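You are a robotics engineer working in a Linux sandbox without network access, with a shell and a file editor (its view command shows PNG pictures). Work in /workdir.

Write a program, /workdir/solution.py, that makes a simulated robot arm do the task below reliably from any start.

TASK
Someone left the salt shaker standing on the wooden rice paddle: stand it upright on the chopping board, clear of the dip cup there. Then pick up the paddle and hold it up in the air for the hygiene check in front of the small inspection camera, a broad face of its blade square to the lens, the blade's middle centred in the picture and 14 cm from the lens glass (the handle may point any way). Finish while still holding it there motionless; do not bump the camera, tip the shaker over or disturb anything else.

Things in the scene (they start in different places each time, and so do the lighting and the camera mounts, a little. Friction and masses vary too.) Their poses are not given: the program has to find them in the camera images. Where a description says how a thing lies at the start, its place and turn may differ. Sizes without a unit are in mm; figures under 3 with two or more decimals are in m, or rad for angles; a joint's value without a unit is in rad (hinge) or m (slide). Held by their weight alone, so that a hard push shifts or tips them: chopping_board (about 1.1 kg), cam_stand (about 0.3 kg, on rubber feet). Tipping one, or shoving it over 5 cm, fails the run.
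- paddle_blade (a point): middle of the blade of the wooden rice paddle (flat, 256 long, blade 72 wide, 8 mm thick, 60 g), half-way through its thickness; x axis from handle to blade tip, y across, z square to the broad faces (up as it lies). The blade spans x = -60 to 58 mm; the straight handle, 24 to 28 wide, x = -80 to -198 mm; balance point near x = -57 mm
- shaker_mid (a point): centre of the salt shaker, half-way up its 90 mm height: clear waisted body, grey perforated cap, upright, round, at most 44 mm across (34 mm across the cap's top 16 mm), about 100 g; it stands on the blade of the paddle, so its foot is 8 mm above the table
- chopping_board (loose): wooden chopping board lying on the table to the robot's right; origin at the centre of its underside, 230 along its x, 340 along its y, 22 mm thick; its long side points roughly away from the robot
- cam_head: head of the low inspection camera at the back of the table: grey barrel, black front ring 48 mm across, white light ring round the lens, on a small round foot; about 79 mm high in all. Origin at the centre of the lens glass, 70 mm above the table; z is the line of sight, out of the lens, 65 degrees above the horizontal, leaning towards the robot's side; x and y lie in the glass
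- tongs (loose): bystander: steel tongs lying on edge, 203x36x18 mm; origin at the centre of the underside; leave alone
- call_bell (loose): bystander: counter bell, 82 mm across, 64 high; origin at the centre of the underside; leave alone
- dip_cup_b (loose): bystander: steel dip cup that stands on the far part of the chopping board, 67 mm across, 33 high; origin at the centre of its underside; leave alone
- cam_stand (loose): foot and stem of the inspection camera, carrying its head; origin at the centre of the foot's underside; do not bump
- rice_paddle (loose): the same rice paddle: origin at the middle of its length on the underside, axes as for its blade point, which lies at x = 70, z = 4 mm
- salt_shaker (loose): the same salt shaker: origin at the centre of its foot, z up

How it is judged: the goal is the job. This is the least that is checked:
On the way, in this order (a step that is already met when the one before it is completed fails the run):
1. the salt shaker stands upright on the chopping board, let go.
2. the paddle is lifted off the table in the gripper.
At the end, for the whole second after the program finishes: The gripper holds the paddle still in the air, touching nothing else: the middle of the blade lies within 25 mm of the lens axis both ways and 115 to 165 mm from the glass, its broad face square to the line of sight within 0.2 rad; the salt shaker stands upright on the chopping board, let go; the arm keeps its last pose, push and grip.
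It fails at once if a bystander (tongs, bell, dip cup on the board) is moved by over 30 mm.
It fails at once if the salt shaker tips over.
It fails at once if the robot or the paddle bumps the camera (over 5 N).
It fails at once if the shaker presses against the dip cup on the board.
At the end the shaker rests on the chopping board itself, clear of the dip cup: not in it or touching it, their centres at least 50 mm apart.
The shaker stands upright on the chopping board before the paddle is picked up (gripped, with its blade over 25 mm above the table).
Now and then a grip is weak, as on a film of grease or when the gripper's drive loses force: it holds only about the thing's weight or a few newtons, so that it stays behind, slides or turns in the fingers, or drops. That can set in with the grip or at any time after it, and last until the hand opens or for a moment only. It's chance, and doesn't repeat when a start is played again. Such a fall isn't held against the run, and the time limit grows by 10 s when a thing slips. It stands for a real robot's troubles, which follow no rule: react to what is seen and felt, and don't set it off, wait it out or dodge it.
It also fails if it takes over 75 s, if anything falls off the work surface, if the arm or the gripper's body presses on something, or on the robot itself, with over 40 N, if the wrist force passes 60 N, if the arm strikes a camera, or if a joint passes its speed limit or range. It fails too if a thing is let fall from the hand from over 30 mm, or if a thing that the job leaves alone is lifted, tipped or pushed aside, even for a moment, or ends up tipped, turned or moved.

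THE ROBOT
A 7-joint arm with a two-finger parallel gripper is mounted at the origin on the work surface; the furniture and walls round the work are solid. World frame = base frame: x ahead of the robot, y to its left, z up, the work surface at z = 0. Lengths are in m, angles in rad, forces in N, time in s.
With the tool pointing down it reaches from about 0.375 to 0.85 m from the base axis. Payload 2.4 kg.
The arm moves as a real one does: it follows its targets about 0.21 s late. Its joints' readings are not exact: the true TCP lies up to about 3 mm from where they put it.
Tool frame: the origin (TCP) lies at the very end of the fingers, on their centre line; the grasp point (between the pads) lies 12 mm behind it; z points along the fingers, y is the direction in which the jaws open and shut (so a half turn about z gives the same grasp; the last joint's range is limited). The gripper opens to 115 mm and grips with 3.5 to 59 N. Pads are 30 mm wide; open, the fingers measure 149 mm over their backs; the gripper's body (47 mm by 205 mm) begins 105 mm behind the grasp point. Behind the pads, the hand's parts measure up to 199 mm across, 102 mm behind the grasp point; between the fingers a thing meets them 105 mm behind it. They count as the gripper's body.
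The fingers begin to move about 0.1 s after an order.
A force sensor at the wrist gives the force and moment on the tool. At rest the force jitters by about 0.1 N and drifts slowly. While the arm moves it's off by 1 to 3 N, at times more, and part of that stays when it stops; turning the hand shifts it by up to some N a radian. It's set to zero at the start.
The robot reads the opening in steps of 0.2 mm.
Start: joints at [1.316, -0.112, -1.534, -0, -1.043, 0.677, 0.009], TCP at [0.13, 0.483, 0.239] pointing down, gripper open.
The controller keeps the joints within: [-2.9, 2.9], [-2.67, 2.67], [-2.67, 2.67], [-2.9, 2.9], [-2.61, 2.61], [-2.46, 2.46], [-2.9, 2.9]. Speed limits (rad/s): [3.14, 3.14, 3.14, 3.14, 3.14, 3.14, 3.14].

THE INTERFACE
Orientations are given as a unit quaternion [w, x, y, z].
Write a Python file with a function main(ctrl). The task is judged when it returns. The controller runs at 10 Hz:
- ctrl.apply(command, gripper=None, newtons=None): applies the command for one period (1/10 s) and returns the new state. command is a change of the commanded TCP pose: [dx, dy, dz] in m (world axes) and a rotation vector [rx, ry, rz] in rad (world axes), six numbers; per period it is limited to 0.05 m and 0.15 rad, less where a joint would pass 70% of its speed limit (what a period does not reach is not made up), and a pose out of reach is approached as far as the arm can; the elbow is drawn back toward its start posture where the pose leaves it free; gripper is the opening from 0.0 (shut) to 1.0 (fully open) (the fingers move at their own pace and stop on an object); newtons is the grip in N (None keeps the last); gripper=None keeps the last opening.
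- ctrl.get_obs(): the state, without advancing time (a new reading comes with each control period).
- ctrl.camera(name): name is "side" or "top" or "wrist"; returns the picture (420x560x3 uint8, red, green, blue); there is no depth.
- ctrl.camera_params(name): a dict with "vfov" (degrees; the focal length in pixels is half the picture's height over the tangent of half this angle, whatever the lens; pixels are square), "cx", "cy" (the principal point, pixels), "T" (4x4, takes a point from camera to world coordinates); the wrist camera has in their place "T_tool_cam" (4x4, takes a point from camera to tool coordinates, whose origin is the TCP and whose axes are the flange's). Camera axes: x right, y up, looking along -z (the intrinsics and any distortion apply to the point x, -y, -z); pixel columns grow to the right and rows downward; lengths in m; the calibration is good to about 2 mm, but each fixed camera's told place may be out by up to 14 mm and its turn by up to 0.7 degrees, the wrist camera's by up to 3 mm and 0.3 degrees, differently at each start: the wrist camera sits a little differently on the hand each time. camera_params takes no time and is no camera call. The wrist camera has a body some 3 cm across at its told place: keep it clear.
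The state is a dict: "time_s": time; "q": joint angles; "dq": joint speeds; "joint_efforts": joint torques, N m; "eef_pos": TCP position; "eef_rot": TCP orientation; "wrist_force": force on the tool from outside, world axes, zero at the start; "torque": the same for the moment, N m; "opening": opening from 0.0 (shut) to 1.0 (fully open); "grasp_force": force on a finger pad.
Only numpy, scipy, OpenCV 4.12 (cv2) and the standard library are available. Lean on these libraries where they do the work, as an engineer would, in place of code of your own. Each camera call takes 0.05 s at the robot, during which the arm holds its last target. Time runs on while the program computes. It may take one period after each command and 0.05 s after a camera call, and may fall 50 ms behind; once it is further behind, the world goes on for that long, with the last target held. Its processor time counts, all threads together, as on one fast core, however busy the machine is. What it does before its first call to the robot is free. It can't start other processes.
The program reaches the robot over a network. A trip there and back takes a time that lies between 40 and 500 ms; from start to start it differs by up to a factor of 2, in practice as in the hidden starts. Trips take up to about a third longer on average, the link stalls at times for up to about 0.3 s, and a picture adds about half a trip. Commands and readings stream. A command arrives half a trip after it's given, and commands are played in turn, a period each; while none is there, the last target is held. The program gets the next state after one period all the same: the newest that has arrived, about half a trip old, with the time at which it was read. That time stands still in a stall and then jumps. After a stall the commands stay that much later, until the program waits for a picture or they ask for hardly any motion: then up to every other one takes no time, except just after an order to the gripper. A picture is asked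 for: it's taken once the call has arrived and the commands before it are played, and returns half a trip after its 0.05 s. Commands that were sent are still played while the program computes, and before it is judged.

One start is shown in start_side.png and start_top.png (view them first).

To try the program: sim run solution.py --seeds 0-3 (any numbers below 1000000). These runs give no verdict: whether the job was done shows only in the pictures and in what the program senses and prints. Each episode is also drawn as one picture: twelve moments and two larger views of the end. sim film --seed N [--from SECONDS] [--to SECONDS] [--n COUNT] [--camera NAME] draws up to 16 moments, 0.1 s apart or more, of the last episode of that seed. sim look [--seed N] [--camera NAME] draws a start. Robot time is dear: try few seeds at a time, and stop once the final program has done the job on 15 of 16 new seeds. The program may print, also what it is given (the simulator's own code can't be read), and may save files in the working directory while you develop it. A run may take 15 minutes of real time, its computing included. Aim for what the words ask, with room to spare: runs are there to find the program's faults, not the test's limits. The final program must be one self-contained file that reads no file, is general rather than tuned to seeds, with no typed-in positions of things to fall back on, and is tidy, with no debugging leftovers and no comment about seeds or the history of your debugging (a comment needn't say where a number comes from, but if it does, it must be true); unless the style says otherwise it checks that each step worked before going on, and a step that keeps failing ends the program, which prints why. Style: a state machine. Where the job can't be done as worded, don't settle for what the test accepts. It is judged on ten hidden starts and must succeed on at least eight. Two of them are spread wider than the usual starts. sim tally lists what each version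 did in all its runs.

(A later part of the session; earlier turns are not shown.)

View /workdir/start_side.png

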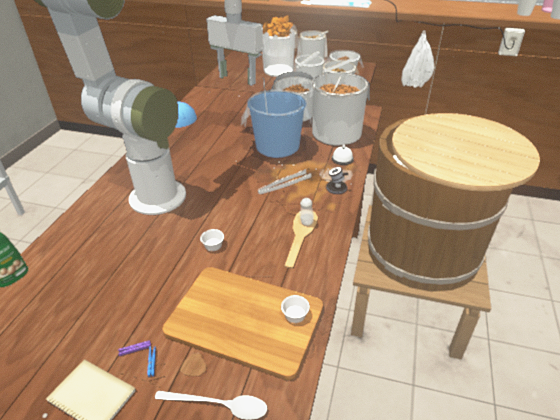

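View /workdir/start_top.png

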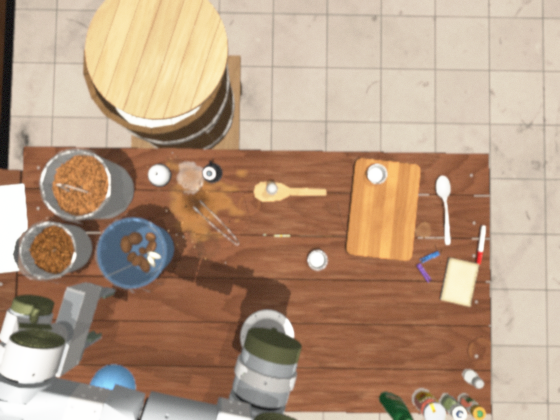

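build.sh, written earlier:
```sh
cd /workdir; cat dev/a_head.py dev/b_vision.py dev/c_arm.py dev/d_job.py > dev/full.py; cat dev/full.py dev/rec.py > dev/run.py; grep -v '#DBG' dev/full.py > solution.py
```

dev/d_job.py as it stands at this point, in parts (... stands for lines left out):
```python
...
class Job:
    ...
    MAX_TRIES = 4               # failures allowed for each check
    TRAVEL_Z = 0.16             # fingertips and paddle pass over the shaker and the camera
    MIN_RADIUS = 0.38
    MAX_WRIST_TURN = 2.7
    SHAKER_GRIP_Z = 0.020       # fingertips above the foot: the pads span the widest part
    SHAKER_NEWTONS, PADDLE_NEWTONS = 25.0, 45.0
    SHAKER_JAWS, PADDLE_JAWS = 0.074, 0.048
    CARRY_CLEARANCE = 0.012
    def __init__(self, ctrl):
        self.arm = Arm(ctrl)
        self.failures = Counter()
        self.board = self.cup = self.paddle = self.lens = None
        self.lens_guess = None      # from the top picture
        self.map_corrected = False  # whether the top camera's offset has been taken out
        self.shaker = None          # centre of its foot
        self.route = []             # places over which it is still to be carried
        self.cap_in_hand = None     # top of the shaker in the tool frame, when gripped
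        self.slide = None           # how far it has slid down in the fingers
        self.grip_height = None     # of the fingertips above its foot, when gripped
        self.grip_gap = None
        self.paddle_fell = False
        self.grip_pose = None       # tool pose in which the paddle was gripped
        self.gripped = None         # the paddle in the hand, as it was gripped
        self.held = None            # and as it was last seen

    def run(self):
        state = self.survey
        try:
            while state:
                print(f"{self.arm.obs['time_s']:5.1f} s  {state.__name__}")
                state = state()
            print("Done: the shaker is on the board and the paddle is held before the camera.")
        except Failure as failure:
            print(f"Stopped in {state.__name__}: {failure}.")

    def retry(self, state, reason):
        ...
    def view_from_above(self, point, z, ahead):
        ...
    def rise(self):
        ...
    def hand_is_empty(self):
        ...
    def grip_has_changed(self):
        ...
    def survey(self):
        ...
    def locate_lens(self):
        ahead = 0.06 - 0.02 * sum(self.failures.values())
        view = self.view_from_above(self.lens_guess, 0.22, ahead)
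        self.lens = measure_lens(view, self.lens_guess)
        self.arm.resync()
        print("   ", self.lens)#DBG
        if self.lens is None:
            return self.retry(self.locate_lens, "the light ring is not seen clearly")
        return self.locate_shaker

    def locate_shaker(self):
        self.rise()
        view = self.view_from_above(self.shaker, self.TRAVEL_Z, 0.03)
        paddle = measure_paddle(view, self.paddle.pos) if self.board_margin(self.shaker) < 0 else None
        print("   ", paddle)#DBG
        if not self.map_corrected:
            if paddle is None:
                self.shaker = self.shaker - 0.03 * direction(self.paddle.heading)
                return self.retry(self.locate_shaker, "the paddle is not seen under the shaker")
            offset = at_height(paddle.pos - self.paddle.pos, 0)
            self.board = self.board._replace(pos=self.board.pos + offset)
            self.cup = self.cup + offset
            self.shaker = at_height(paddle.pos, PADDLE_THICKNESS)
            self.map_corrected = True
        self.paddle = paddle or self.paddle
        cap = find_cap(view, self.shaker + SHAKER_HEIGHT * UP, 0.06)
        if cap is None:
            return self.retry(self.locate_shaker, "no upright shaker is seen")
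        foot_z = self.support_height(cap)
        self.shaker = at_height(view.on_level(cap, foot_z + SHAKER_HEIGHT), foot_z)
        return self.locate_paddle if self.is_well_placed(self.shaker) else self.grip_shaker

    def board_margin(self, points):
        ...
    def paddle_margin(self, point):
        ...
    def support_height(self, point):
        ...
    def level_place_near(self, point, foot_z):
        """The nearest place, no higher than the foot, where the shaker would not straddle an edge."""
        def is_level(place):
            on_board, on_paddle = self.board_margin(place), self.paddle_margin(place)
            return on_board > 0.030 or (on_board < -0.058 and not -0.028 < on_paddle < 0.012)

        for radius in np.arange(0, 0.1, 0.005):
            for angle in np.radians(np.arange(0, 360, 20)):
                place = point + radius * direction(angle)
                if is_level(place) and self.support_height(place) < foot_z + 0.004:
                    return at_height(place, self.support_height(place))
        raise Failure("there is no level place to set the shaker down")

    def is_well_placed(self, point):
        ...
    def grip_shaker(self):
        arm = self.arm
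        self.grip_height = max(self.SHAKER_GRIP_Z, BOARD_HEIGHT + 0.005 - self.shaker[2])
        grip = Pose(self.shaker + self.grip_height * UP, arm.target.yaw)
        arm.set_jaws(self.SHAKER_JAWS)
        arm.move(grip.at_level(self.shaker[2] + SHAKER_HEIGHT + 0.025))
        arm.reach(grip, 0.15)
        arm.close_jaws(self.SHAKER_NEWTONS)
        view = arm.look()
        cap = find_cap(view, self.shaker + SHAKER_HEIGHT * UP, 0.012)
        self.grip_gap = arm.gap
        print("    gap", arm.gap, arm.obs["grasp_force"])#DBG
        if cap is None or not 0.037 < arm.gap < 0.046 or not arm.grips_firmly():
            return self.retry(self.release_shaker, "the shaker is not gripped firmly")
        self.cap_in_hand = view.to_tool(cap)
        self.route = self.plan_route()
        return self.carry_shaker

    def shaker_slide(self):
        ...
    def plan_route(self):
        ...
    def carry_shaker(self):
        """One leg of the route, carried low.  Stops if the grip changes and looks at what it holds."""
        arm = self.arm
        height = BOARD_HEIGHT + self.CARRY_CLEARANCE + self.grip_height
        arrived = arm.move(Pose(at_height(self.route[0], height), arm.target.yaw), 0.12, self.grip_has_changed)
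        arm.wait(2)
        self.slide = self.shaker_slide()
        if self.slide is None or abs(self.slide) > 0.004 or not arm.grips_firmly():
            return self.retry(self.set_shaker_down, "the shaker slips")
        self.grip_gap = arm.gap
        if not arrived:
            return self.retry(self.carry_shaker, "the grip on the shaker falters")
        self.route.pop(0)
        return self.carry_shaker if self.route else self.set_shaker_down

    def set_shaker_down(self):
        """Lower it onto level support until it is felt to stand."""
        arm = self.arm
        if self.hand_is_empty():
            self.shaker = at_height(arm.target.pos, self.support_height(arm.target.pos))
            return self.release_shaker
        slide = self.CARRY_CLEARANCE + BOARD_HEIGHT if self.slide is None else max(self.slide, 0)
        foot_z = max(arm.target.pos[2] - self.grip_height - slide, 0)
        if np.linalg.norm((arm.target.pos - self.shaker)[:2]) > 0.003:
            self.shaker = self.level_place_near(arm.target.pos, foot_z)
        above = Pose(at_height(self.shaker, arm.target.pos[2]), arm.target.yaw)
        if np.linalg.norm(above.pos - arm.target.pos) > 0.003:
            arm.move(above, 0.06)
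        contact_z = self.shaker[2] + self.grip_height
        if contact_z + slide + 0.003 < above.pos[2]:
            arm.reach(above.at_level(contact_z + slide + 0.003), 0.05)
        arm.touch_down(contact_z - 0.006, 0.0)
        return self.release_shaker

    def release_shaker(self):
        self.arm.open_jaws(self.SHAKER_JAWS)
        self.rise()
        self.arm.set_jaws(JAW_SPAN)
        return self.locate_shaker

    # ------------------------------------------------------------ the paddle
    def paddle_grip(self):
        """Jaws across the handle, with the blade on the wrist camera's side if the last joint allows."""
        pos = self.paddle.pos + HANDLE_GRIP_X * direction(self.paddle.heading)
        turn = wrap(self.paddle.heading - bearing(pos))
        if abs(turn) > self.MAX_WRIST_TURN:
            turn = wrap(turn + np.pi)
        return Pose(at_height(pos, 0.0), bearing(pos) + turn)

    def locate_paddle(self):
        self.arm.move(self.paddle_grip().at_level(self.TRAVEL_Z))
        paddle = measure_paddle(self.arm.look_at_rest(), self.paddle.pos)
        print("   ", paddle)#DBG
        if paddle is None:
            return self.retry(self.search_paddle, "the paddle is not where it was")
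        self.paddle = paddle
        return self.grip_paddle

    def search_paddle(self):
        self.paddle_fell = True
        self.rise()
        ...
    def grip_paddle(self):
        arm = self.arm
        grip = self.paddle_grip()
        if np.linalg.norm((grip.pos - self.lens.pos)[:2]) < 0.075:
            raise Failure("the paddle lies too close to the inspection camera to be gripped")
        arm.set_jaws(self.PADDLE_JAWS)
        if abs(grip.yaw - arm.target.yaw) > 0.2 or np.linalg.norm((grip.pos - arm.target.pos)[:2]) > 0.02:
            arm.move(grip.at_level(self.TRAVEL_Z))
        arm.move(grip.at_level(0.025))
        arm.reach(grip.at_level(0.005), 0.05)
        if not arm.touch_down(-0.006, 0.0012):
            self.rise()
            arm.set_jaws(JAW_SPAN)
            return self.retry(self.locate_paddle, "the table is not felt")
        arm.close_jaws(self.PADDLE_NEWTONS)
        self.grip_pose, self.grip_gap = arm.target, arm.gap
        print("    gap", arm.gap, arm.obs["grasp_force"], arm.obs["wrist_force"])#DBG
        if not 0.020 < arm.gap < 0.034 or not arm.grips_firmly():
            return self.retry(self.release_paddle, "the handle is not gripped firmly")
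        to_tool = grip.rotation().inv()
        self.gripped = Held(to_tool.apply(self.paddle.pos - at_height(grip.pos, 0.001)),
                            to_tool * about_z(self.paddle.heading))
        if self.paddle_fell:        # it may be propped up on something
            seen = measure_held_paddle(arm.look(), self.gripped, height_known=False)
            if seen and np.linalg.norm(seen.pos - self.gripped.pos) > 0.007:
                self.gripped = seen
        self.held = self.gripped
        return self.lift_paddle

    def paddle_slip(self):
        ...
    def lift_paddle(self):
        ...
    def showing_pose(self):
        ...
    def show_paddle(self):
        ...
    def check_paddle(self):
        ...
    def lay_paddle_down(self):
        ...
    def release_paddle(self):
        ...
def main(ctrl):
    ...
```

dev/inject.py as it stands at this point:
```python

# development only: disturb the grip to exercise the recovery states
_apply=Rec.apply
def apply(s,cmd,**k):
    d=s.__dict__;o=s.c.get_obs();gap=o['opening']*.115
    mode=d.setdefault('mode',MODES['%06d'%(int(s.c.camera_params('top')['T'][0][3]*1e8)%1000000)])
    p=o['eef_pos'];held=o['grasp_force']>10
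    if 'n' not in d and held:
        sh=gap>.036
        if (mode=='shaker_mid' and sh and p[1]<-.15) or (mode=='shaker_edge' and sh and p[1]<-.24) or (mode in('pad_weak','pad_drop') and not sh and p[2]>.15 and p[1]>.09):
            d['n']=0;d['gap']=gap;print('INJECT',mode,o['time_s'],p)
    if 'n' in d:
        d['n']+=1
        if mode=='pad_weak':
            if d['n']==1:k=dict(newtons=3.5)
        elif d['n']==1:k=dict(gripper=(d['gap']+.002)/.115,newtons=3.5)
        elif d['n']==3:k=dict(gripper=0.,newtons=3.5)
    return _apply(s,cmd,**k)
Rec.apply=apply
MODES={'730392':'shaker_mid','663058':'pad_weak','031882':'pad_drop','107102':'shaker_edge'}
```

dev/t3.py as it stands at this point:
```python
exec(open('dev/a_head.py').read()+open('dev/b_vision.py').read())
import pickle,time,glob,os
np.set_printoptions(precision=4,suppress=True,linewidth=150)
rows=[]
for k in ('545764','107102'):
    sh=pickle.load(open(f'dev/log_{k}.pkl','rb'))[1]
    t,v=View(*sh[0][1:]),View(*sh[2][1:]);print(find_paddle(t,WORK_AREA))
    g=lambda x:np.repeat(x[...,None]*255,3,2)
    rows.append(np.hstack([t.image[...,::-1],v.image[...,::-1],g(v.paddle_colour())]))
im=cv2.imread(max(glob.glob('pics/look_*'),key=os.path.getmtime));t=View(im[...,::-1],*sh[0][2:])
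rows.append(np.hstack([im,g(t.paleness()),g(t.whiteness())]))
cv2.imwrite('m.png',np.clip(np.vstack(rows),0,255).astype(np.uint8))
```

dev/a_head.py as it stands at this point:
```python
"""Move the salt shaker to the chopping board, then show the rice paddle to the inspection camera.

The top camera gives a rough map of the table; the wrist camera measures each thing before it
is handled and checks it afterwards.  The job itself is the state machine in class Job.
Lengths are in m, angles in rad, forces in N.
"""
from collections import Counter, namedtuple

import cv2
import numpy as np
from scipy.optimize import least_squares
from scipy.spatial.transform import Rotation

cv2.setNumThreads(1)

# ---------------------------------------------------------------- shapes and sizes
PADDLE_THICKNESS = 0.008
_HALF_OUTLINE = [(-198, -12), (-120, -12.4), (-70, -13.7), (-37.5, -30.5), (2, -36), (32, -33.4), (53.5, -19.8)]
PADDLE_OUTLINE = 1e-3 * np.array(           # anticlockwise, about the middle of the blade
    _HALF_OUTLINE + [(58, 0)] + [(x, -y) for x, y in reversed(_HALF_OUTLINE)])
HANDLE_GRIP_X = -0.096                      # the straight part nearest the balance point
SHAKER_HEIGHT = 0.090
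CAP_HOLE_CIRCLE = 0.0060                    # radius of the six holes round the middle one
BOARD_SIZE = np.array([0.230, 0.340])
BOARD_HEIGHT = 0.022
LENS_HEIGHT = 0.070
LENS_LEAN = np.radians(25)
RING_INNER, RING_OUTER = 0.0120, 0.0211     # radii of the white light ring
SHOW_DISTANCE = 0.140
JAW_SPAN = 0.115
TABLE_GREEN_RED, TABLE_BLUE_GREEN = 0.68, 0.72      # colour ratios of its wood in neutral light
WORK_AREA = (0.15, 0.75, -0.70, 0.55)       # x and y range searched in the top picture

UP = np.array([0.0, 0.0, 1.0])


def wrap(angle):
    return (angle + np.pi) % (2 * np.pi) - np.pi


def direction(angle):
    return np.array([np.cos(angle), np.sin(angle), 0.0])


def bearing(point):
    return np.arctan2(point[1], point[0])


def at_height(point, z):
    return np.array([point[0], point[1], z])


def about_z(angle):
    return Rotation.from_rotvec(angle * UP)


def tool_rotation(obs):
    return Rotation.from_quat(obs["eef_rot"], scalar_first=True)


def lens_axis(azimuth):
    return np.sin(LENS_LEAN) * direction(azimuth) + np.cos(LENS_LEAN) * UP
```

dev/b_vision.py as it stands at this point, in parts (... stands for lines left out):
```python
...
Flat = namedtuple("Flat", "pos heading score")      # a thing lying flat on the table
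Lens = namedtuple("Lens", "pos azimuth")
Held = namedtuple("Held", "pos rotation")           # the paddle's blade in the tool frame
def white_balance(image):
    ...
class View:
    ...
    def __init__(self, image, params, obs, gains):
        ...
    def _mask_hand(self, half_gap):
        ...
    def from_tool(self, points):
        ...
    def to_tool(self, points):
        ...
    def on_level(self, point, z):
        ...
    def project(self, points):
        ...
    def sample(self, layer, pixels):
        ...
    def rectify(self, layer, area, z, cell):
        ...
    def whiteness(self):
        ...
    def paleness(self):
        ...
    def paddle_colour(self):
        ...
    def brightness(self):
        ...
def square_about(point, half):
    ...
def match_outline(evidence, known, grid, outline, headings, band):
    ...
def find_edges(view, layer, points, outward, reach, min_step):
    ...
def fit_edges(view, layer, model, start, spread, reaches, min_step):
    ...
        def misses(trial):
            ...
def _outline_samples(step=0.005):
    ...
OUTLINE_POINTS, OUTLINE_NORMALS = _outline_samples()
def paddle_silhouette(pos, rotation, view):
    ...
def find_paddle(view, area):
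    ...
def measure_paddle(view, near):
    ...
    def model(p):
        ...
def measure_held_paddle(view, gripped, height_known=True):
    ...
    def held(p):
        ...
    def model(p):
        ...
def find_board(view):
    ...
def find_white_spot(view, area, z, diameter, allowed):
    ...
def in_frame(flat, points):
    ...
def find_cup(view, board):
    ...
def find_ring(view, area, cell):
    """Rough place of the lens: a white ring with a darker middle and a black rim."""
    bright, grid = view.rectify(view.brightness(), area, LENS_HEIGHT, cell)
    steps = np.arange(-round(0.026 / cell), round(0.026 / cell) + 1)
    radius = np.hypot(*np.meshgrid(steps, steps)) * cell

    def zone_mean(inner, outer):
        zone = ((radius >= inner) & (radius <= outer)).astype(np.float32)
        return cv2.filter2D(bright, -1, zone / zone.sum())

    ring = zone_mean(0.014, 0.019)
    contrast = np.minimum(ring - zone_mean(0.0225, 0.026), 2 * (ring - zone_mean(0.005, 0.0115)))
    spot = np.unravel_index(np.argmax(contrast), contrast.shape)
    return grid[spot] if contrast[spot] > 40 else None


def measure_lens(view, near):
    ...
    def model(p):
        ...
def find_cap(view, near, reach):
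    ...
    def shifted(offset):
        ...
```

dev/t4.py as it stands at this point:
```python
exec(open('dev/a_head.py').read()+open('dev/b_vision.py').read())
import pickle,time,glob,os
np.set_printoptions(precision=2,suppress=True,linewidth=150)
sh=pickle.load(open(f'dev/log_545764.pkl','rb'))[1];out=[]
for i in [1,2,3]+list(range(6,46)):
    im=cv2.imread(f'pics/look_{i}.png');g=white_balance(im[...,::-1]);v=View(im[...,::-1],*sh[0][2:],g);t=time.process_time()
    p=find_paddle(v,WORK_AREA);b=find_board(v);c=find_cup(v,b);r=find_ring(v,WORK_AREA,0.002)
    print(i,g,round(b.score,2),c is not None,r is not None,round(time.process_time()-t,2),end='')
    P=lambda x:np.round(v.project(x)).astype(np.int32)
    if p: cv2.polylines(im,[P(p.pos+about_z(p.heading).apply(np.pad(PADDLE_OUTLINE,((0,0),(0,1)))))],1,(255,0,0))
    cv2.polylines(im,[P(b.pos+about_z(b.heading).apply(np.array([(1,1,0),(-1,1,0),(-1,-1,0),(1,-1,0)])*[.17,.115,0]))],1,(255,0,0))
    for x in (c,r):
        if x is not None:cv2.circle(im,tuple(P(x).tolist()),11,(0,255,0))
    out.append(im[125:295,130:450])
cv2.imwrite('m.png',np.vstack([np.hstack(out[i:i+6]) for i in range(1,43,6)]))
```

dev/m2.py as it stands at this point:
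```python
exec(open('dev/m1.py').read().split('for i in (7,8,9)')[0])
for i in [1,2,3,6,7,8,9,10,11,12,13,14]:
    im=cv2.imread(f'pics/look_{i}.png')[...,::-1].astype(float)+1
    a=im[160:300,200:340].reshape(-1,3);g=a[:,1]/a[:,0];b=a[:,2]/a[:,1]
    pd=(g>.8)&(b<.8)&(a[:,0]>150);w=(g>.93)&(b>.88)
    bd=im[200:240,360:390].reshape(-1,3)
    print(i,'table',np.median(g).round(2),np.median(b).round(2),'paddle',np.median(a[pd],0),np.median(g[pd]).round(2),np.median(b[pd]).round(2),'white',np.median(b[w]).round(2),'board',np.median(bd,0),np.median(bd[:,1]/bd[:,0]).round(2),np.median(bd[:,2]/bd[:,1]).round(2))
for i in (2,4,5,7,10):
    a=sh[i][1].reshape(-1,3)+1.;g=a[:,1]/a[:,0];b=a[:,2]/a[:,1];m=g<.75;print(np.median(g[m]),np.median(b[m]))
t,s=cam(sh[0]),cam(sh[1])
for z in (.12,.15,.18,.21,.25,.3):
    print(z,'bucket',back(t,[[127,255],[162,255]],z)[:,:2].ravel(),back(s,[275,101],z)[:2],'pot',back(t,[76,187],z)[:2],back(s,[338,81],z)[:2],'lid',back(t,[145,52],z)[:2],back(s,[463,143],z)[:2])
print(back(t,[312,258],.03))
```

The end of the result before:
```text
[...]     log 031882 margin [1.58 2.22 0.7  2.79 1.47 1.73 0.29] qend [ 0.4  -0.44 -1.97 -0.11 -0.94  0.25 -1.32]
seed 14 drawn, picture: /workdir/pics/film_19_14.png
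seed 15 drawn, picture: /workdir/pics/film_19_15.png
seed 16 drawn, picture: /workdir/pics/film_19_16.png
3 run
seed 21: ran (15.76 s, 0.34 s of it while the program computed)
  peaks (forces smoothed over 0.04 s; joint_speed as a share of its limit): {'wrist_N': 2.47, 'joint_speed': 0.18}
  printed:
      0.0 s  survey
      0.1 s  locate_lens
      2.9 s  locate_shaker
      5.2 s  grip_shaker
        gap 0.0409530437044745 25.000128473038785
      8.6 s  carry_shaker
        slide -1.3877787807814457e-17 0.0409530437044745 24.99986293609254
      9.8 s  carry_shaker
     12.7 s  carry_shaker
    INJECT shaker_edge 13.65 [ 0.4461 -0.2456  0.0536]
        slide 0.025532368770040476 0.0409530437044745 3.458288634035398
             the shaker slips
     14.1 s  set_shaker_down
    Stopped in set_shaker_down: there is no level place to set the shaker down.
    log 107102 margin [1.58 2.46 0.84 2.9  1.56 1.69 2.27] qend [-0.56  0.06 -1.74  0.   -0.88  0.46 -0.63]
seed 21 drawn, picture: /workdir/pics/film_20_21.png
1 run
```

```bash
cd /workdir; sim film --seed 14 --from 10.8 --to 14 --n 8 --camera wrist; sim film --seed 21 --from 13.5 --to 15.5 --n 8 --camera wrist; sim film --seed 16 --from 32.8 --to 35 --n 8 --camera side; python3 - <<'E'
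import pickle,numpy as np
np.set_printoptions(precision=4,suppress=True,linewidth=170)
for k,a,b in (('730392',10.7,14.5),('107102',13.4,16)):
    log,sh=pickle.load(open(f'dev/log_{k}.pkl','rb'))
    for o,c,k in log:
        if a<o['time_s']<b: print(round(o['time_s'],2),c[:3],o['eef_pos'],o['wrist_force'].round(1),round(o['opening']*115,1),round(o['grasp_force'],1))
E
```

```text
picture: /workdir/pics/part_0_14.png
picture: /workdir/pics/part_1_21.png
picture: /workdir/pics/part_2_16.png
10.73 [-0.0012 -0.0115  0.    ] [ 0.4308 -0.1276  0.0541] [ 0.2  0.2 -1.8] 41.8 25.0
10.83 [-0.0012 -0.0115  0.    ] [ 0.4297 -0.1391  0.054 ] [ 0.3  0.5 -1.2] 41.8 25.0
10.93 [-0.0012 -0.0115  0.    ] [ 0.4286 -0.1506  0.054 ] [-0.2  0.7 -1.1] 41.8 25.0
11.03 [-0.0012 -0.0115  0.    ] [ 0.4274 -0.1621  0.0539] [ 0.2  0.5 -0.9] 42.5 3.4
11.13 [0. 0. 0.] [ 0.4263 -0.1736  0.0539] [-0.1  0.6 -0.4] 43.1 0.2
11.23 [0. 0. 0.] [ 0.4254 -0.1849  0.0541] [-0.2 -0.5 -0.8] 43.6 0.0
11.49 [ 0.      0.     -0.0003] [ 0.424  -0.1934  0.0539] [-0.3  0.3 -1.1] 35.4 3.2
11.59 [ 0.      0.     -0.0011] [ 0.424  -0.1938  0.0539] [-0.1  0.3 -1.2] 35.4 3.2
11.69 [ 0.      0.     -0.0025] [ 0.4241 -0.194   0.0539] [-0.2  0.3 -0.6] 35.4 3.2
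11.79 [ 0.      0.     -0.0036] [ 0.4242 -0.1942  0.0538] [-0.6  0.6  2.1] 35.4 3.4
11.89 [ 0.      0.     -0.0036] [ 0.4246 -0.1943  0.0533] [-1.   1.   5.2] 35.2 3.7
11.99 [ 0.      0.     -0.0025] [ 0.4253 -0.1947  0.0523] [-1.7  1.3  8.1] 35.2 4.0
12.09 [ 0.      0.     -0.0011] [ 0.4265 -0.1954  0.0501] [-1.6  1.2  8.3] 35.9 4.1
12.19 [ 0.      0.     -0.0003] [ 0.4265 -0.195   0.047 ] [-0.9  2.2  7.9] 36.7 4.2
12.29 [0. 0. 0.] [ 0.4268 -0.1949  0.045 ] [-0.6  2.1  8.3] 37.4 4.2
12.39 [0. 0. 0.] [ 0.427  -0.1949  0.044 ] [-0.8  2.4  8.3] 37.8 4.2
12.49 [0. 0. 0.] [ 0.427  -0.1949  0.0436] [-0.7  2.2  8.6] 37.8 4.2
12.59 [0. 0. 0.] [ 0.427  -0.1948  0.0435] [-0.7  2.6  9.1] 37.8 4.2
12.69 [0. 0. 0.] [ 0.427  -0.1948  0.0435] [-0.8  2.5  9.4] 37.8 4.3
12.79 [0. 0. 0.] [ 0.427  -0.1948  0.0435] [-0.8  2.6  9.4] 37.8 4.3
12.89 [0. 0. 0.] [ 0.427  -0.1948  0.0435] [-0.8  2.6  9.4] 37.8 4.3
12.98 [0. 0. 0.] [ 0.427  -0.1948  0.0435] [-0.8  2.7  9.6] 37.8 4.3
13.08 [0. 0. 0.] [ 0.427  -0.1948  0.0435] [-0.9  2.6  9.5] 37.8 4.3
13.19 [0. 0. 0.] [ 0.427  -0.1948  0.0434] [-0.7  2.7  9. ] 37.9 4.2
13.29 [0. 0. 0.] [ 0.427  -0.1948  0.0434] [-0.7  2.7  9.3] 37.9 4.3
13.39 [0. 0. 0.] [ 0.427  -0.1948  0.0434] [-0.9  2.6  9.1] 37.9 4.3
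13.49 [0. 0. 0.] [ 0.427  -0.1948  0.0434] [-0.8  2.7  9.2] 37.9 4.3
13.59 [0. 0. 0.] [ 0.427  -0.1948  0.0434] [-0.8  2.8  9.1] 37.9 4.3
13.69 [0. 0. 0.] [ 0.4271 -0.1948  0.0434] [-0.8  2.6  9.1] 37.9 4.3
13.79 [0. 0. 0.] [ 0.427  -0.1948  0.0434] [-0.8  2.7  9.2] 37.9 4.3
13.89 [0. 0. 0.] [ 0.4271 -0.1948  0.0434] [-0.9  2.7  9.2] 37.9 4.3
13.99 [0. 0. 0.] [ 0.4271 -0.1948  0.0434] [-0.8  2.7  9.3] 37.9 4.3
14.08 [0. 0. 0.] [ 0.4271 -0.1948  0.0434] [-0.8  2.7  9.3] 37.9 4.3
14.19 [0. 0. 0.] [ 0.427  -0.1948  0.0434] [-0.9  2.7  9.3] 37.9 4.3
14.29 [0. 0. 0.] [ 0.427  -0.1948  0.0434] [-0.8  2.6  9.3] 37.9 4.3
14.39 [-0.0001  0.     -0.0001] [ 0.4271 -0.1948  0.0434] [-0.8  2.7  9.4] 37.9 4.3
14.49 [-0.0004  0.0001 -0.0005] [ 0.427  -0.1948  0.0434] [-0.9  2.7  9.3] 37.9 4.3
13.45 [-0.0012 -0.0116  0.    ] [ 0.4486 -0.2229  0.0537] [-0.1 -0.1 -1.2] 41.0 25.0
13.55 [-0.0012 -0.0116  0.    ] [ 0.4473 -0.2341  0.0537] [-0.2 -0.8 -1.3] 41.0 25.0
13.65 [-0.0012 -0.0116  0.    ] [ 0.4461 -0.2456  0.0536] [-0.3 -0.6 -1.1] 41.0 25.0
13.75 [-0.0012 -0.0116  0.    ] [ 0.4449 -0.257   0.0536] [ 0.1 -0.6 -1.6] 41.5 3.4
13.85 [0. 0. 0.] [ 0.4437 -0.2685  0.0537] [-0.  -0.4 -0.6] 42.1 0.0
13.95 [0. 0. 0.] [ 0.4429 -0.28    0.0539] [ 0.4 -1.1 -0.3] 42.8 0.3
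```

```bash
cd /workdir; python3 -c "
import cv2,numpy as np
ims=[cv2.imread('pics/'+n) for n in ('part_0_14.png','part_1_21.png','part_2_16.png')]
cv2.imwrite('m.png',np.vstack(ims))"
```

View /workdir/m.png

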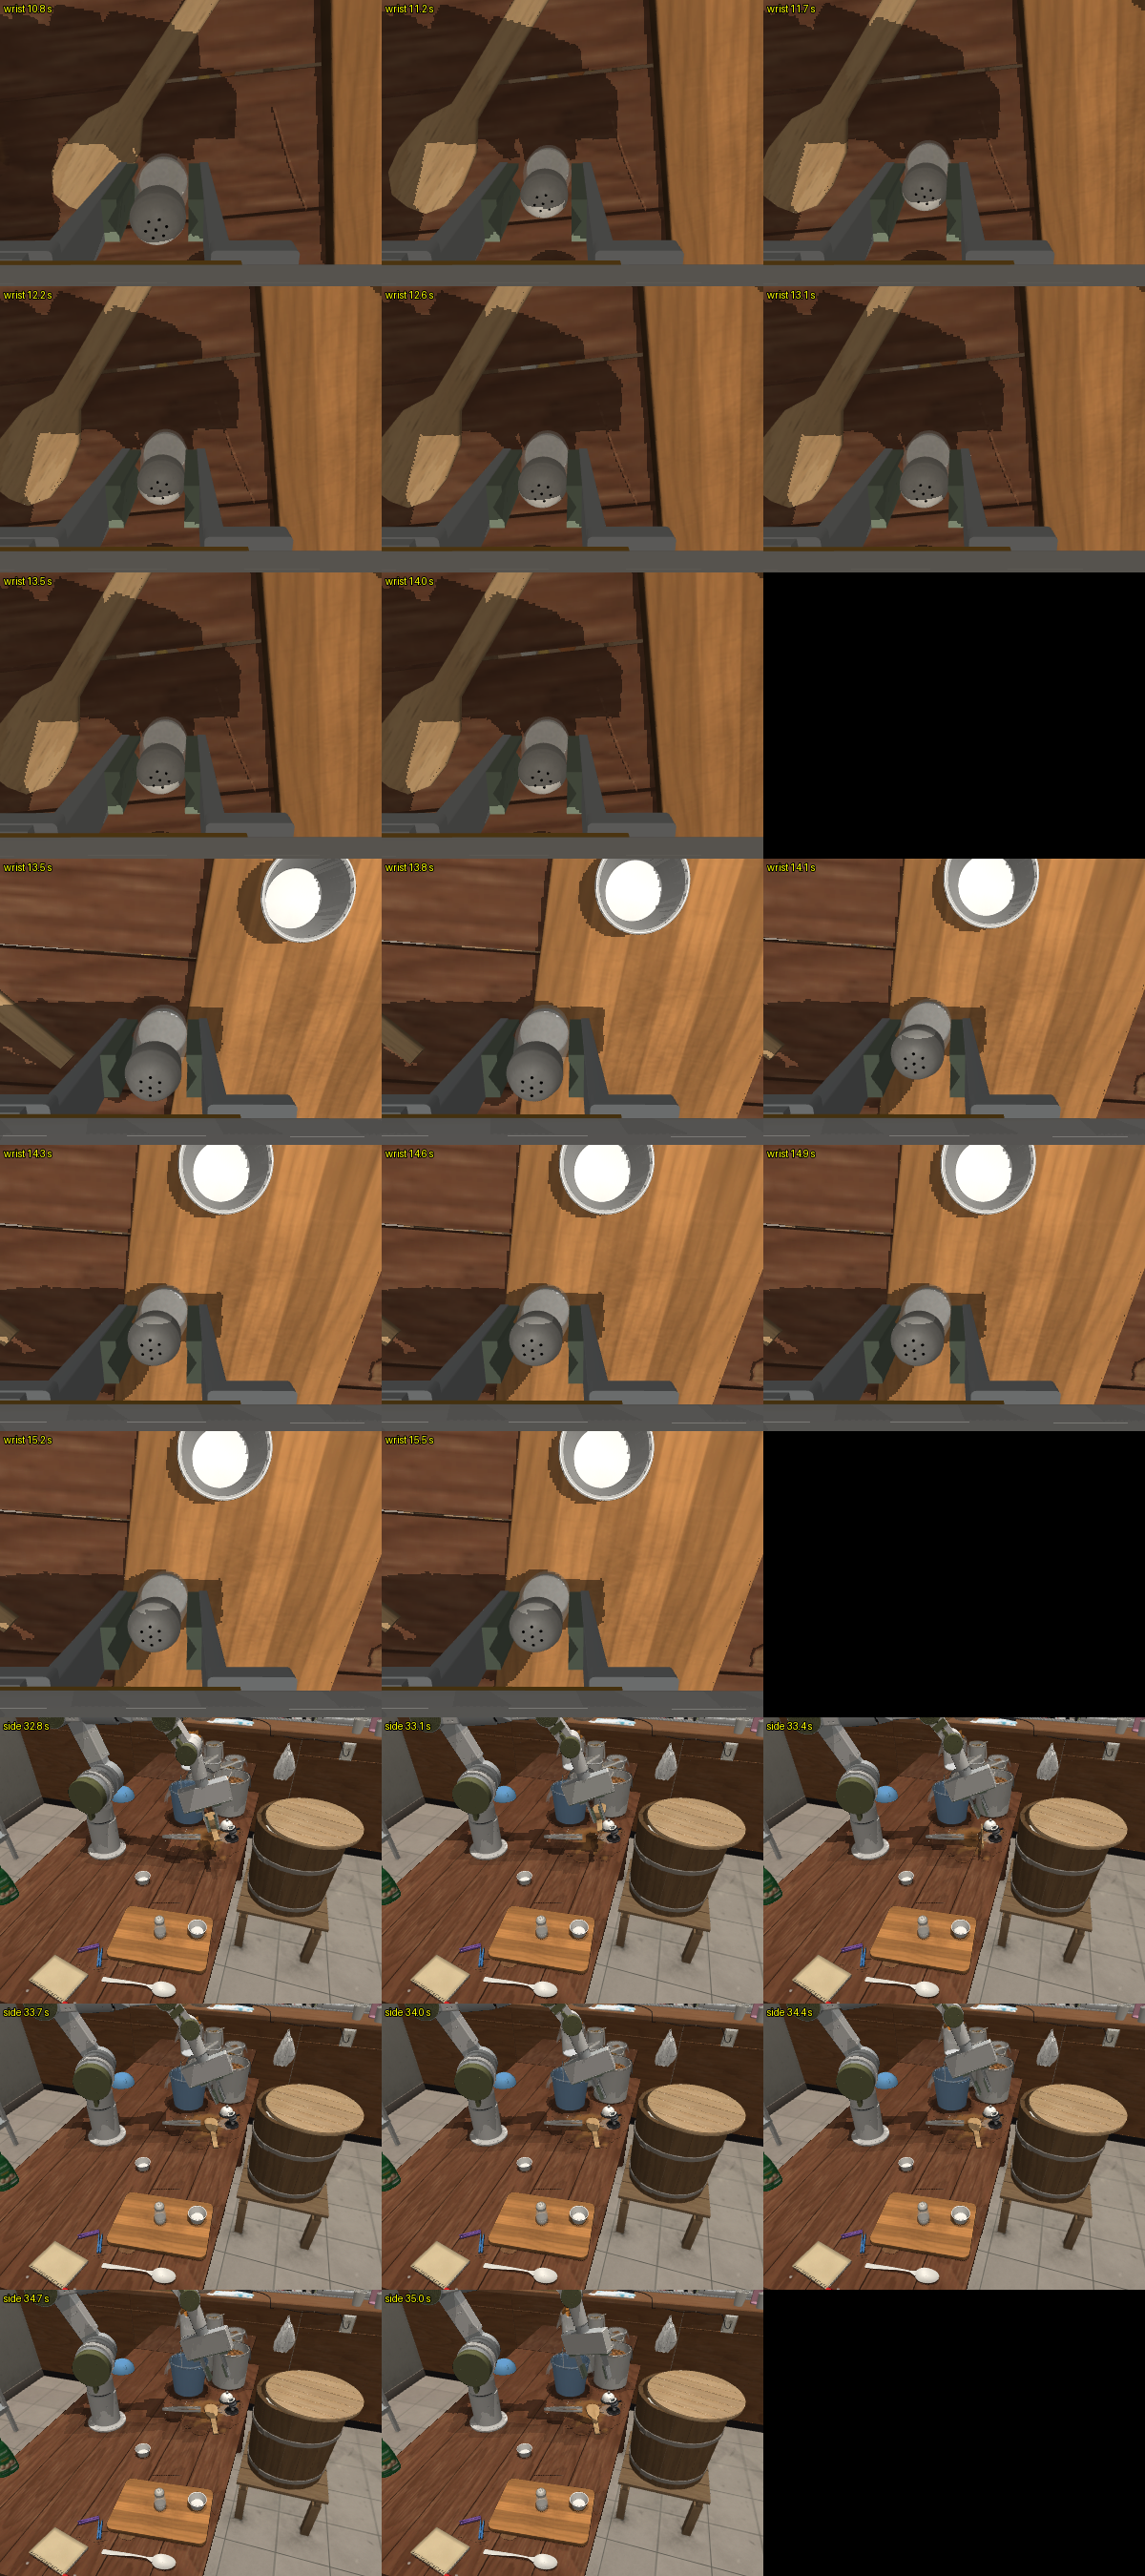

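```bash
cd /workdir; python3 - <<'E'
s=open('dev/d_job.py').read()
def between(a,b,new):
    global s
    i=s.index(a);j=s.index(b,i);s=s[:i]+new+s[j:]
def rep(a,b):
    global s
    assert a in s,a
    s=s.replace(a,b)
rep("        self.slide = None           # how far it has slid down in the fingers\n","")
rep('''        self.slide = self.shaker_slide()
        if self.slide is None or abs(self.slide) > 0.004 or not arm.grips_firmly():
            return self.retry(self.set_shaker_down, "the shaker slips")''','''        slide = self.shaker_slide()
        if slide is None or abs(slide) > 0.004 or not arm.grips_firmly():
            return self.retry(self.rescue_shaker, "the shaker slips")''')
between("    def set_shaker_down","    def release_shaker",'''    def set_shaker_down(self):
        arm = self.arm
        self.shaker = at_height(arm.target.pos, BOARD_HEIGHT)
        self.lower_shaker(0.003, 0.010)
        return self.release_shaker

    def rescue_shaker(self):
        """After a slip, stand it on the nearest level support so that it can be gripped anew."""
        arm = self.arm
        arm.wait(4)
        here = arm.target.pos
        slide = self.shaker_slide()
        if self.hand_is_empty():
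            self.shaker = at_height(here, self.support_height(here))
            return self.release_shaker
        room = here[2] - self.grip_height
        slide = room if slide is None else max(slide, 0)
        foot_z = max(room - slide, BOARD_HEIGHT if self.board_margin(here) > 0 else 0)
        if np.linalg.norm((here - self.shaker)[:2]) > 0.003:
            self.shaker = self.level_place_near(here, foot_z)
            arm.move(Pose(at_height(self.shaker, here[2]), arm.target.yaw), 0.06)
        self.lower_shaker(slide + 0.005, 0.014)
        return self.release_shaker

    def lower_shaker(self, margin, depth):
        """Lower the hand to margin above the height of gripping, then feel for contact over depth."""
        arm = self.arm
        unloaded = arm.obs["wrist_force"][2]

        def loaded():
            return arm.obs["wrist_force"][2] - unloaded > 4

        start = min(self.shaker[2] + self.grip_height + margin, arm.target.pos[2])
        arm.move(arm.target.at_level(start), 0.04, loaded)
        arm.wait_until(lambda: loaded() or arm.is_on_target(), 1.5)
        if loaded():
            arm.step(arm.target.at_level(arm.obs["eef_pos"][2]))
        else:
            arm.touch_down(start - depth, 0.0)

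''')
rep('''        raise Failure("there is no level place to set the shaker down")''','''        return at_height(point, self.support_height(point))''')
open('dev/d_job.py','w').write(s)
E
sed -i "s/p\[2\]>.15 and p\[1\]>.09/p[2]>.15 and p[1]>-.05/; s/^        if mode=='pad_weak':/        if mode=='pad_weak':/" dev/inject.py
sh dev/build.sh; cat dev/run.py dev/inject.py > dev/inj.py; sim run dev/inj.py --seeds 14-15 > out.txt;  sim run dev/inj.py --seeds 21 >> out.txt; grep -vE "Flat\(pos|Lens\(|^ +cap \[|match|ring|slide [0-9.]+e-" out.txt
```

```text
seed 14: ran (45.52 s, 0.42 s of it while the program computed)
  peaks (forces smoothed over 0.04 s; joint_speed as a share of its limit): {'wrist_N': 10.96, 'joint_speed': 0.35}
  printed:
      0.0 s  survey
      0.1 s  locate_lens
      3.0 s  locate_shaker
      5.1 s  grip_shaker
        gap 0.04179569892473118 25.000432084780186
      8.4 s  carry_shaker
      9.5 s  carry_shaker
    INJECT shaker_mid 10.8333 [ 0.4286 -0.1506  0.054 ]
        slide 0.015999479109557638 0.03791948491155046 0.0
             the shaker slips
     11.3 s  rescue_shaker
        slide 0.039839317474306024 0.035391519250780434 3.1681437939187163
       touch [ 0.4241 -0.1943  0.0538] [ 0.4238 -0.1942  0.052 ] [-0.5775  0.2748  1.3498]
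     13.9 s  release_shaker
     15.6 s  locate_shaker
     17.0 s  grip_shaker
        gap 0.0409530437044745 25.00318402861012
     20.1 s  carry_shaker
        slide 0.0005945776886710774 0.0409530437044745 24.997312124760356
     21.3 s  carry_shaker
        slide 0.0005952582188913647 0.0409530437044745 24.997976264858153
     22.5 s  carry_shaker
        slide 0.0005953282119684211 0.0409530437044745 24.998332158720586
     24.9 s  set_shaker_down
       touch [ 0.4292 -0.4097  0.0489] [ 0.4289 -0.4093  0.0472] [-0.6009  0.503   2.3378]
     27.5 s  release_shaker
     29.0 s  locate_shaker
        None
     30.5 s  locate_paddle
     34.0 s  grip_paddle
       touch [ 0.5049 -0.126   0.0014] [ 0.5046 -0.1257 -0.0006] [-1.4496 -0.0117  4.8963]
        gap 0.02595378078390565 46.3565327512552 [0.4028 0.4031 7.4943]
     38.8 s  lift_paddle
       held [-0.0029  0.0002  0.      0.0069  0.0011] 0.9822904368358913
        gap 0.025785249739854316 44.9835335908665
     40.3 s  show_paddle
     42.7 s  check_paddle
       held [-0.0027  0.0003  0.     -0.0009  0.0024] 0.9283599763173476
        gap 0.025785249739854316 44.9838688487057
             blade 1 mm from its place, 0.01 rad from square
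       held [-0.0028  0.0003  0.     -0.0042  0.0034] 0.967397747480735
        gap 0.025785249739854316 44.98478885632949
    Done: the shaker is on the board and the paddle is held before the camera.
    log 730392 margin [1.58 2.01 0.57 2.8  1.48 1.78 0.25] qend [ 0.1  -0.66 -2.1   0.08 -1.05  0.22 -1.74]
seed 15: ran (49.99 s, 0.38 s of it while the program computed)
  peaks (forces smoothed over 0.04 s; joint_speed as a share of its limit): {'wrist_N': 9.35, 'joint_speed': 0.35}
  printed:
      0.0 s  survey
      0.1 s  locate_lens
      3.4 s  locate_shaker
      5.2 s  grip_shaker
        gap 0.04112157474852583 25.000714167708935
      8.7 s  carry_shaker
      9.8 s  carry_shaker
     12.4 s  carry_shaker
     14.8 s  set_shaker_down
       touch [ 0.424  -0.391   0.0417] [ 0.4237 -0.3906  0.0402] [ 0.0088 -0.7567  1.3759]
     17.4 s  release_shaker
     18.9 s  locate_shaker
        None
     20.6 s  locate_paddle
     23.1 s  grip_paddle
       touch [ 0.4524 -0.1313  0.0014] [ 0.4518 -0.1309 -0.0002] [-0.4246 -0.1019  2.7348]
        gap 0.02595378078390565 45.02368040324788 [ 1.1402 -0.5697  0.7038]
     27.6 s  lift_paddle
       held [-0.0012  0.0039  0.     -0.0081  0.0084] 0.9987261146496815
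        gap 0.02595378078390565 44.99098841541468
     29.1 s  show_paddle
    INJECT pad_weak 31.1333 [ 0.4703 -0.0346  0.1862]
        gap 0.02679643600416233 3.498652061680332
             the paddle slips in the air
     31.4 s  lay_paddle_down
     35.7 s  release_paddle
     37.5 s  locate_paddle
     38.8 s  grip_paddle
       touch [ 0.4498 -0.1299  0.0014] [ 0.4493 -0.1295 -0.0002] [-1.0216  0.0852  7.5091]
        gap 0.02595378078390565 45.08424206153478 [ 1.3063 -1.1311  1.3735]
     43.4 s  lift_paddle
       held [-0.0011  0.0038 -0.     -0.0075  0.0077] 0.9764780673871583
        gap 0.02595378078390565 44.98950530722823
     44.9 s  show_paddle
     47.1 s  check_paddle
       held [-0.0016  0.0039  0.     -0.0141  0.0083] 0.9770992366412213
        gap 0.02595378078390565 44.9904712083179
             blade 1 mm from its place, 0.01 rad from square
       held [-0.0016  0.0039  0.     -0.015   0.0082] 0.9764780673871583
        gap 0.02595378078390565 44.989320749994306
    Done: the shaker is on the board and the paddle is held before the camera.
    log 663058 margin [1.58 2.04 0.57 2.63 1.48 1.78 1.64] qend [ 0.31 -0.63 -2.1  -0.27 -1.06  0.27 -0.92]
seed 14 drawn, picture: /workdir/pics/film_22_14.png
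seed 15 drawn, picture: /workdir/pics/film_22_15.png
2 run
seed 21: ran (45.3 s, 0.51 s of it while the program computed)
  peaks (forces smoothed over 0.04 s; joint_speed as a share of its limit): {'wrist_N': 10.57, 'joint_speed': 0.36}
  printed:
      0.0 s  survey
      0.1 s  locate_lens
      3.0 s  locate_shaker
      5.2 s  grip_shaker
        gap 0.0409530437044745 24.99967526528053
      8.6 s  carry_shaker
      9.8 s  carry_shaker
     12.7 s  carry_shaker
    INJECT shaker_edge 13.65 [ 0.4461 -0.2455  0.0536]
        slide 0.025536306265638242 0.0409530437044745 3.45854176126295
             the shaker slips
     14.1 s  rescue_shaker
        slide 0.024083380515218675 0.0409530437044745 3.412575593852125
       touch [ 0.442  -0.2895  0.0535] [ 0.4414 -0.2894  0.0516] [-0.1973  0.3892  2.2784]
     16.9 s  release_shaker
     18.4 s  locate_shaker
        None
     20.1 s  grip_shaker
        gap 0.04078451266042316 25.00017656713861
     23.3 s  carry_shaker
        slide 0.0004446507903527741 0.04078451266042316 24.99977060915887
     24.3 s  carry_shaker
        slide 0.00044497088348949276 0.04078451266042316 24.999942938228735
     25.9 s  set_shaker_down
       touch [ 0.4336 -0.3648  0.042 ] [ 0.4335 -0.3648  0.0406] [-0.8973 -0.5604  1.4785]
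     28.4 s  release_shaker
     29.9 s  locate_shaker
        None
     31.2 s  locate_paddle
     33.6 s  grip_paddle
       touch [ 0.4582 -0.0444  0.0014] [ 0.4579 -0.0444 -0.0002] [-1.3388  0.2548  5.8283]
        gap 0.02595378078390565 45.069758558396735 [ 1.4911 -0.5204  0.798 ]
     38.2 s  lift_paddle
       held [-0.0006  0.0006  0.     -0.0015 -0.0035] 1.0
        gap 0.02595378078390565 44.91554243304563
     39.6 s  show_paddle
     42.4 s  check_paddle
       held [-0.001   0.0005  0.      0.0005 -0.0048] 0.9615384615384616
        gap 0.02595378078390565 44.916105113302365
             blade 1 mm from its place, 0.00 rad from square
       held [-0.001   0.0005  0.      0.0004 -0.0048] 0.9423076923076923
        gap 0.02595378078390565 44.91562317498847
    Done: the shaker is on the board and the paddle is held before the camera.
    log 107102 margin [1.58 2.31 0.71 2.5  1.56 1.69 1.95] qend [ 0.84 -0.26 -1.85 -0.4  -0.95  0.41 -0.41]
seed 21 drawn, picture: /workdir/pics/film_23_21.png
1 run
```

```bash
cd /workdir; python3 - <<'E'
s=open('dev/d_job.py').read()
def between(a,b,new):
    global s
    i=s.index(a);j=s.index(b,i);s=s[:i]+new+s[j:]
def rep(a,b):
    global s
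    assert a in s,a
    s=s.replace(a,b)
between("        self.board = self.cup","    def run(self)",'''        self.board = self.cup = self.paddle = self.lens = None
        self.lens_guess = None      # from the top picture
        self.map_corrected = False  # whether the top camera's offset has been taken out
        self.grip_gap = None        # jaw opening when the grip was last seen to be sound

        self.shaker = None          # centre of its foot
        self.route = None           # places over which it is still to be carried
        self.grip_height = None     # of the fingertips above its foot, when gripped
        self.cap_in_hand = None     # its top in the tool frame, when gripped

        self.handle_x = HANDLE_GRIPS[0]
        self.paddle_fell = False
        self.grip_pose = None       # tool pose in which the paddle was gripped
        self.gripped = None         # the paddle in the hand, as it was gripped
        self.held = None            # and as it was last seen

''')
rep("""        ahead = 0.06 - 0.02 * sum(self.failures.values())
""","""        ahead = 0.06 - 0.02 * sum(self.failures.values())       # a new angle after each failure
""")
rep("""        return self.locate_paddle if self.is_well_placed(self.shaker) else self.grip_shaker
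""","""        if self.is_well_placed(self.shaker):
            return self.locate_paddle
        if self.route == []:
            return self.retry(self.grip_shaker, "the shaker is not where it was set down")
        return self.grip_shaker
""")
rep("""        grip = Pose(self.shaker + self.grip_height * UP, arm.target.yaw)
""","""        yaw, to_lens = arm.target.yaw, (self.lens.pos - self.shaker)[:2]
        if np.linalg.norm(to_lens) < 0.125:     # turn the hand's narrow side to the inspection camera
            yaw += wrap(2 * (bearing(to_lens) - yaw)) / 2
        grip = Pose(self.shaker + self.grip_height * UP, yaw)
""")
rep("HANDLE_GRIP_X * direction","self.handle_x * direction")
rep('''    def locate_paddle(self):
        self.arm.move(self.paddle_grip().at_level(self.TRAVEL_Z))
        paddle = measure_paddle(self.arm.look_at_rest(), self.paddle.pos)
''','''    def choose_handle_x(self, view):
        """The grip nearest the balance point that leaves both fingers room on the table."""
        side = np.linspace(0.018, 0.044, 14)
        along, across = (v.ravel() for v in np.meshgrid(np.linspace(-0.02, 0.02, 21), np.r_[-side, side]))
        steel = view.whiteness() * view.free
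        clutter = {}
        for x in HANDLE_GRIPS:
            points = self.paddle.pos + about_z(self.paddle.heading).apply(np.c_[x + along, across, 0 * along])
            by_camera = np.linalg.norm((points - self.lens.pos)[:, :2], axis=1).min() < 0.042
            if not by_camera and self.board_margin(points).max() < 0:
                clutter[x] = max(view.sample(steel, view.project(points)[None]).mean(), 0.03)
        print("    clutter", clutter)#DBG
        if not clutter:
            raise Failure("there is no room for the fingers beside the paddle's handle")
        return min(clutter, key=clutter.get)

    def locate_paddle(self):
        self.arm.move(self.paddle_grip().at_level(self.TRAVEL_Z))
        view = self.arm.look_at_rest()
        paddle = measure_paddle(view, self.paddle.pos)
''')
rep('''        self.paddle = paddle
        return self.grip_paddle''','''        self.paddle = paddle
        self.handle_x = self.choose_handle_x(view)
        return self.grip_paddle''')
rep('''        if np.linalg.norm((grip.pos - self.lens.pos)[:2]) < 0.075:
            raise Failure("the paddle lies too close to the inspection camera to be gripped")
''','')
open('dev/d_job.py','w').write(s)
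s=open('dev/a_head.py').read()
rep("HANDLE_GRIP_X = -0.096                      # the straight part nearest the balance point","HANDLE_GRIPS = (-0.096, -0.120, -0.145, -0.170)     # on the straight part, nearest the balance point first")
open('dev/a_head.py','w').write(s)
E
sh dev/build.sh
cat > dev/t7.py <<'E'
exec(open('dev/a_head.py').read()+open('dev/b_vision.py').read().replace("    return grid[spot] if contrast[spot] > 40","    print(int(contrast[spot]),int(contrast[np.linalg.norm(grid-grid[spot],axis=-1)>.04].max()),end=' | ')\n    return grid[spot] if contrast[spot] > 40"))
import pickle
sh=pickle.load(open(f'dev/log_545764.pkl','rb'))[1]
for i in [1,2,3]+list(range(6,46)):
    im=cv2.imread(f'pics/look_{i}.png');g=white_balance(im[...,::-1]);v=View(im[...,::-1],*sh[0][2:],g);find_ring(v,WORK_AREA,0.002)
E
python3 dev/t7.py
```

```text
94 47 | 86 40 | 102 40 | 104 42 | 105 36 | 94 38 | 98 41 | 91 29 | 110 42 | 105 34 | 99 40 | 113 38 | 92 42 | 85 41 | 88 43 | 94 43 | 81 30 | 100 43 | 112 41 | 105 36 | 108 37 | 118 39 | 107 42 | 100 42 | 106 44 | 100 39 | 103 46 | 100 41 | 109 39 | 109 44 | 100 27 | 103 43 | 111 41 | 90 44 | 87 31 | 79 35 | 84 43 | 83 39 | 96 40 | 97 41 | 112 38 | 96 47 | 85 37 |
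```

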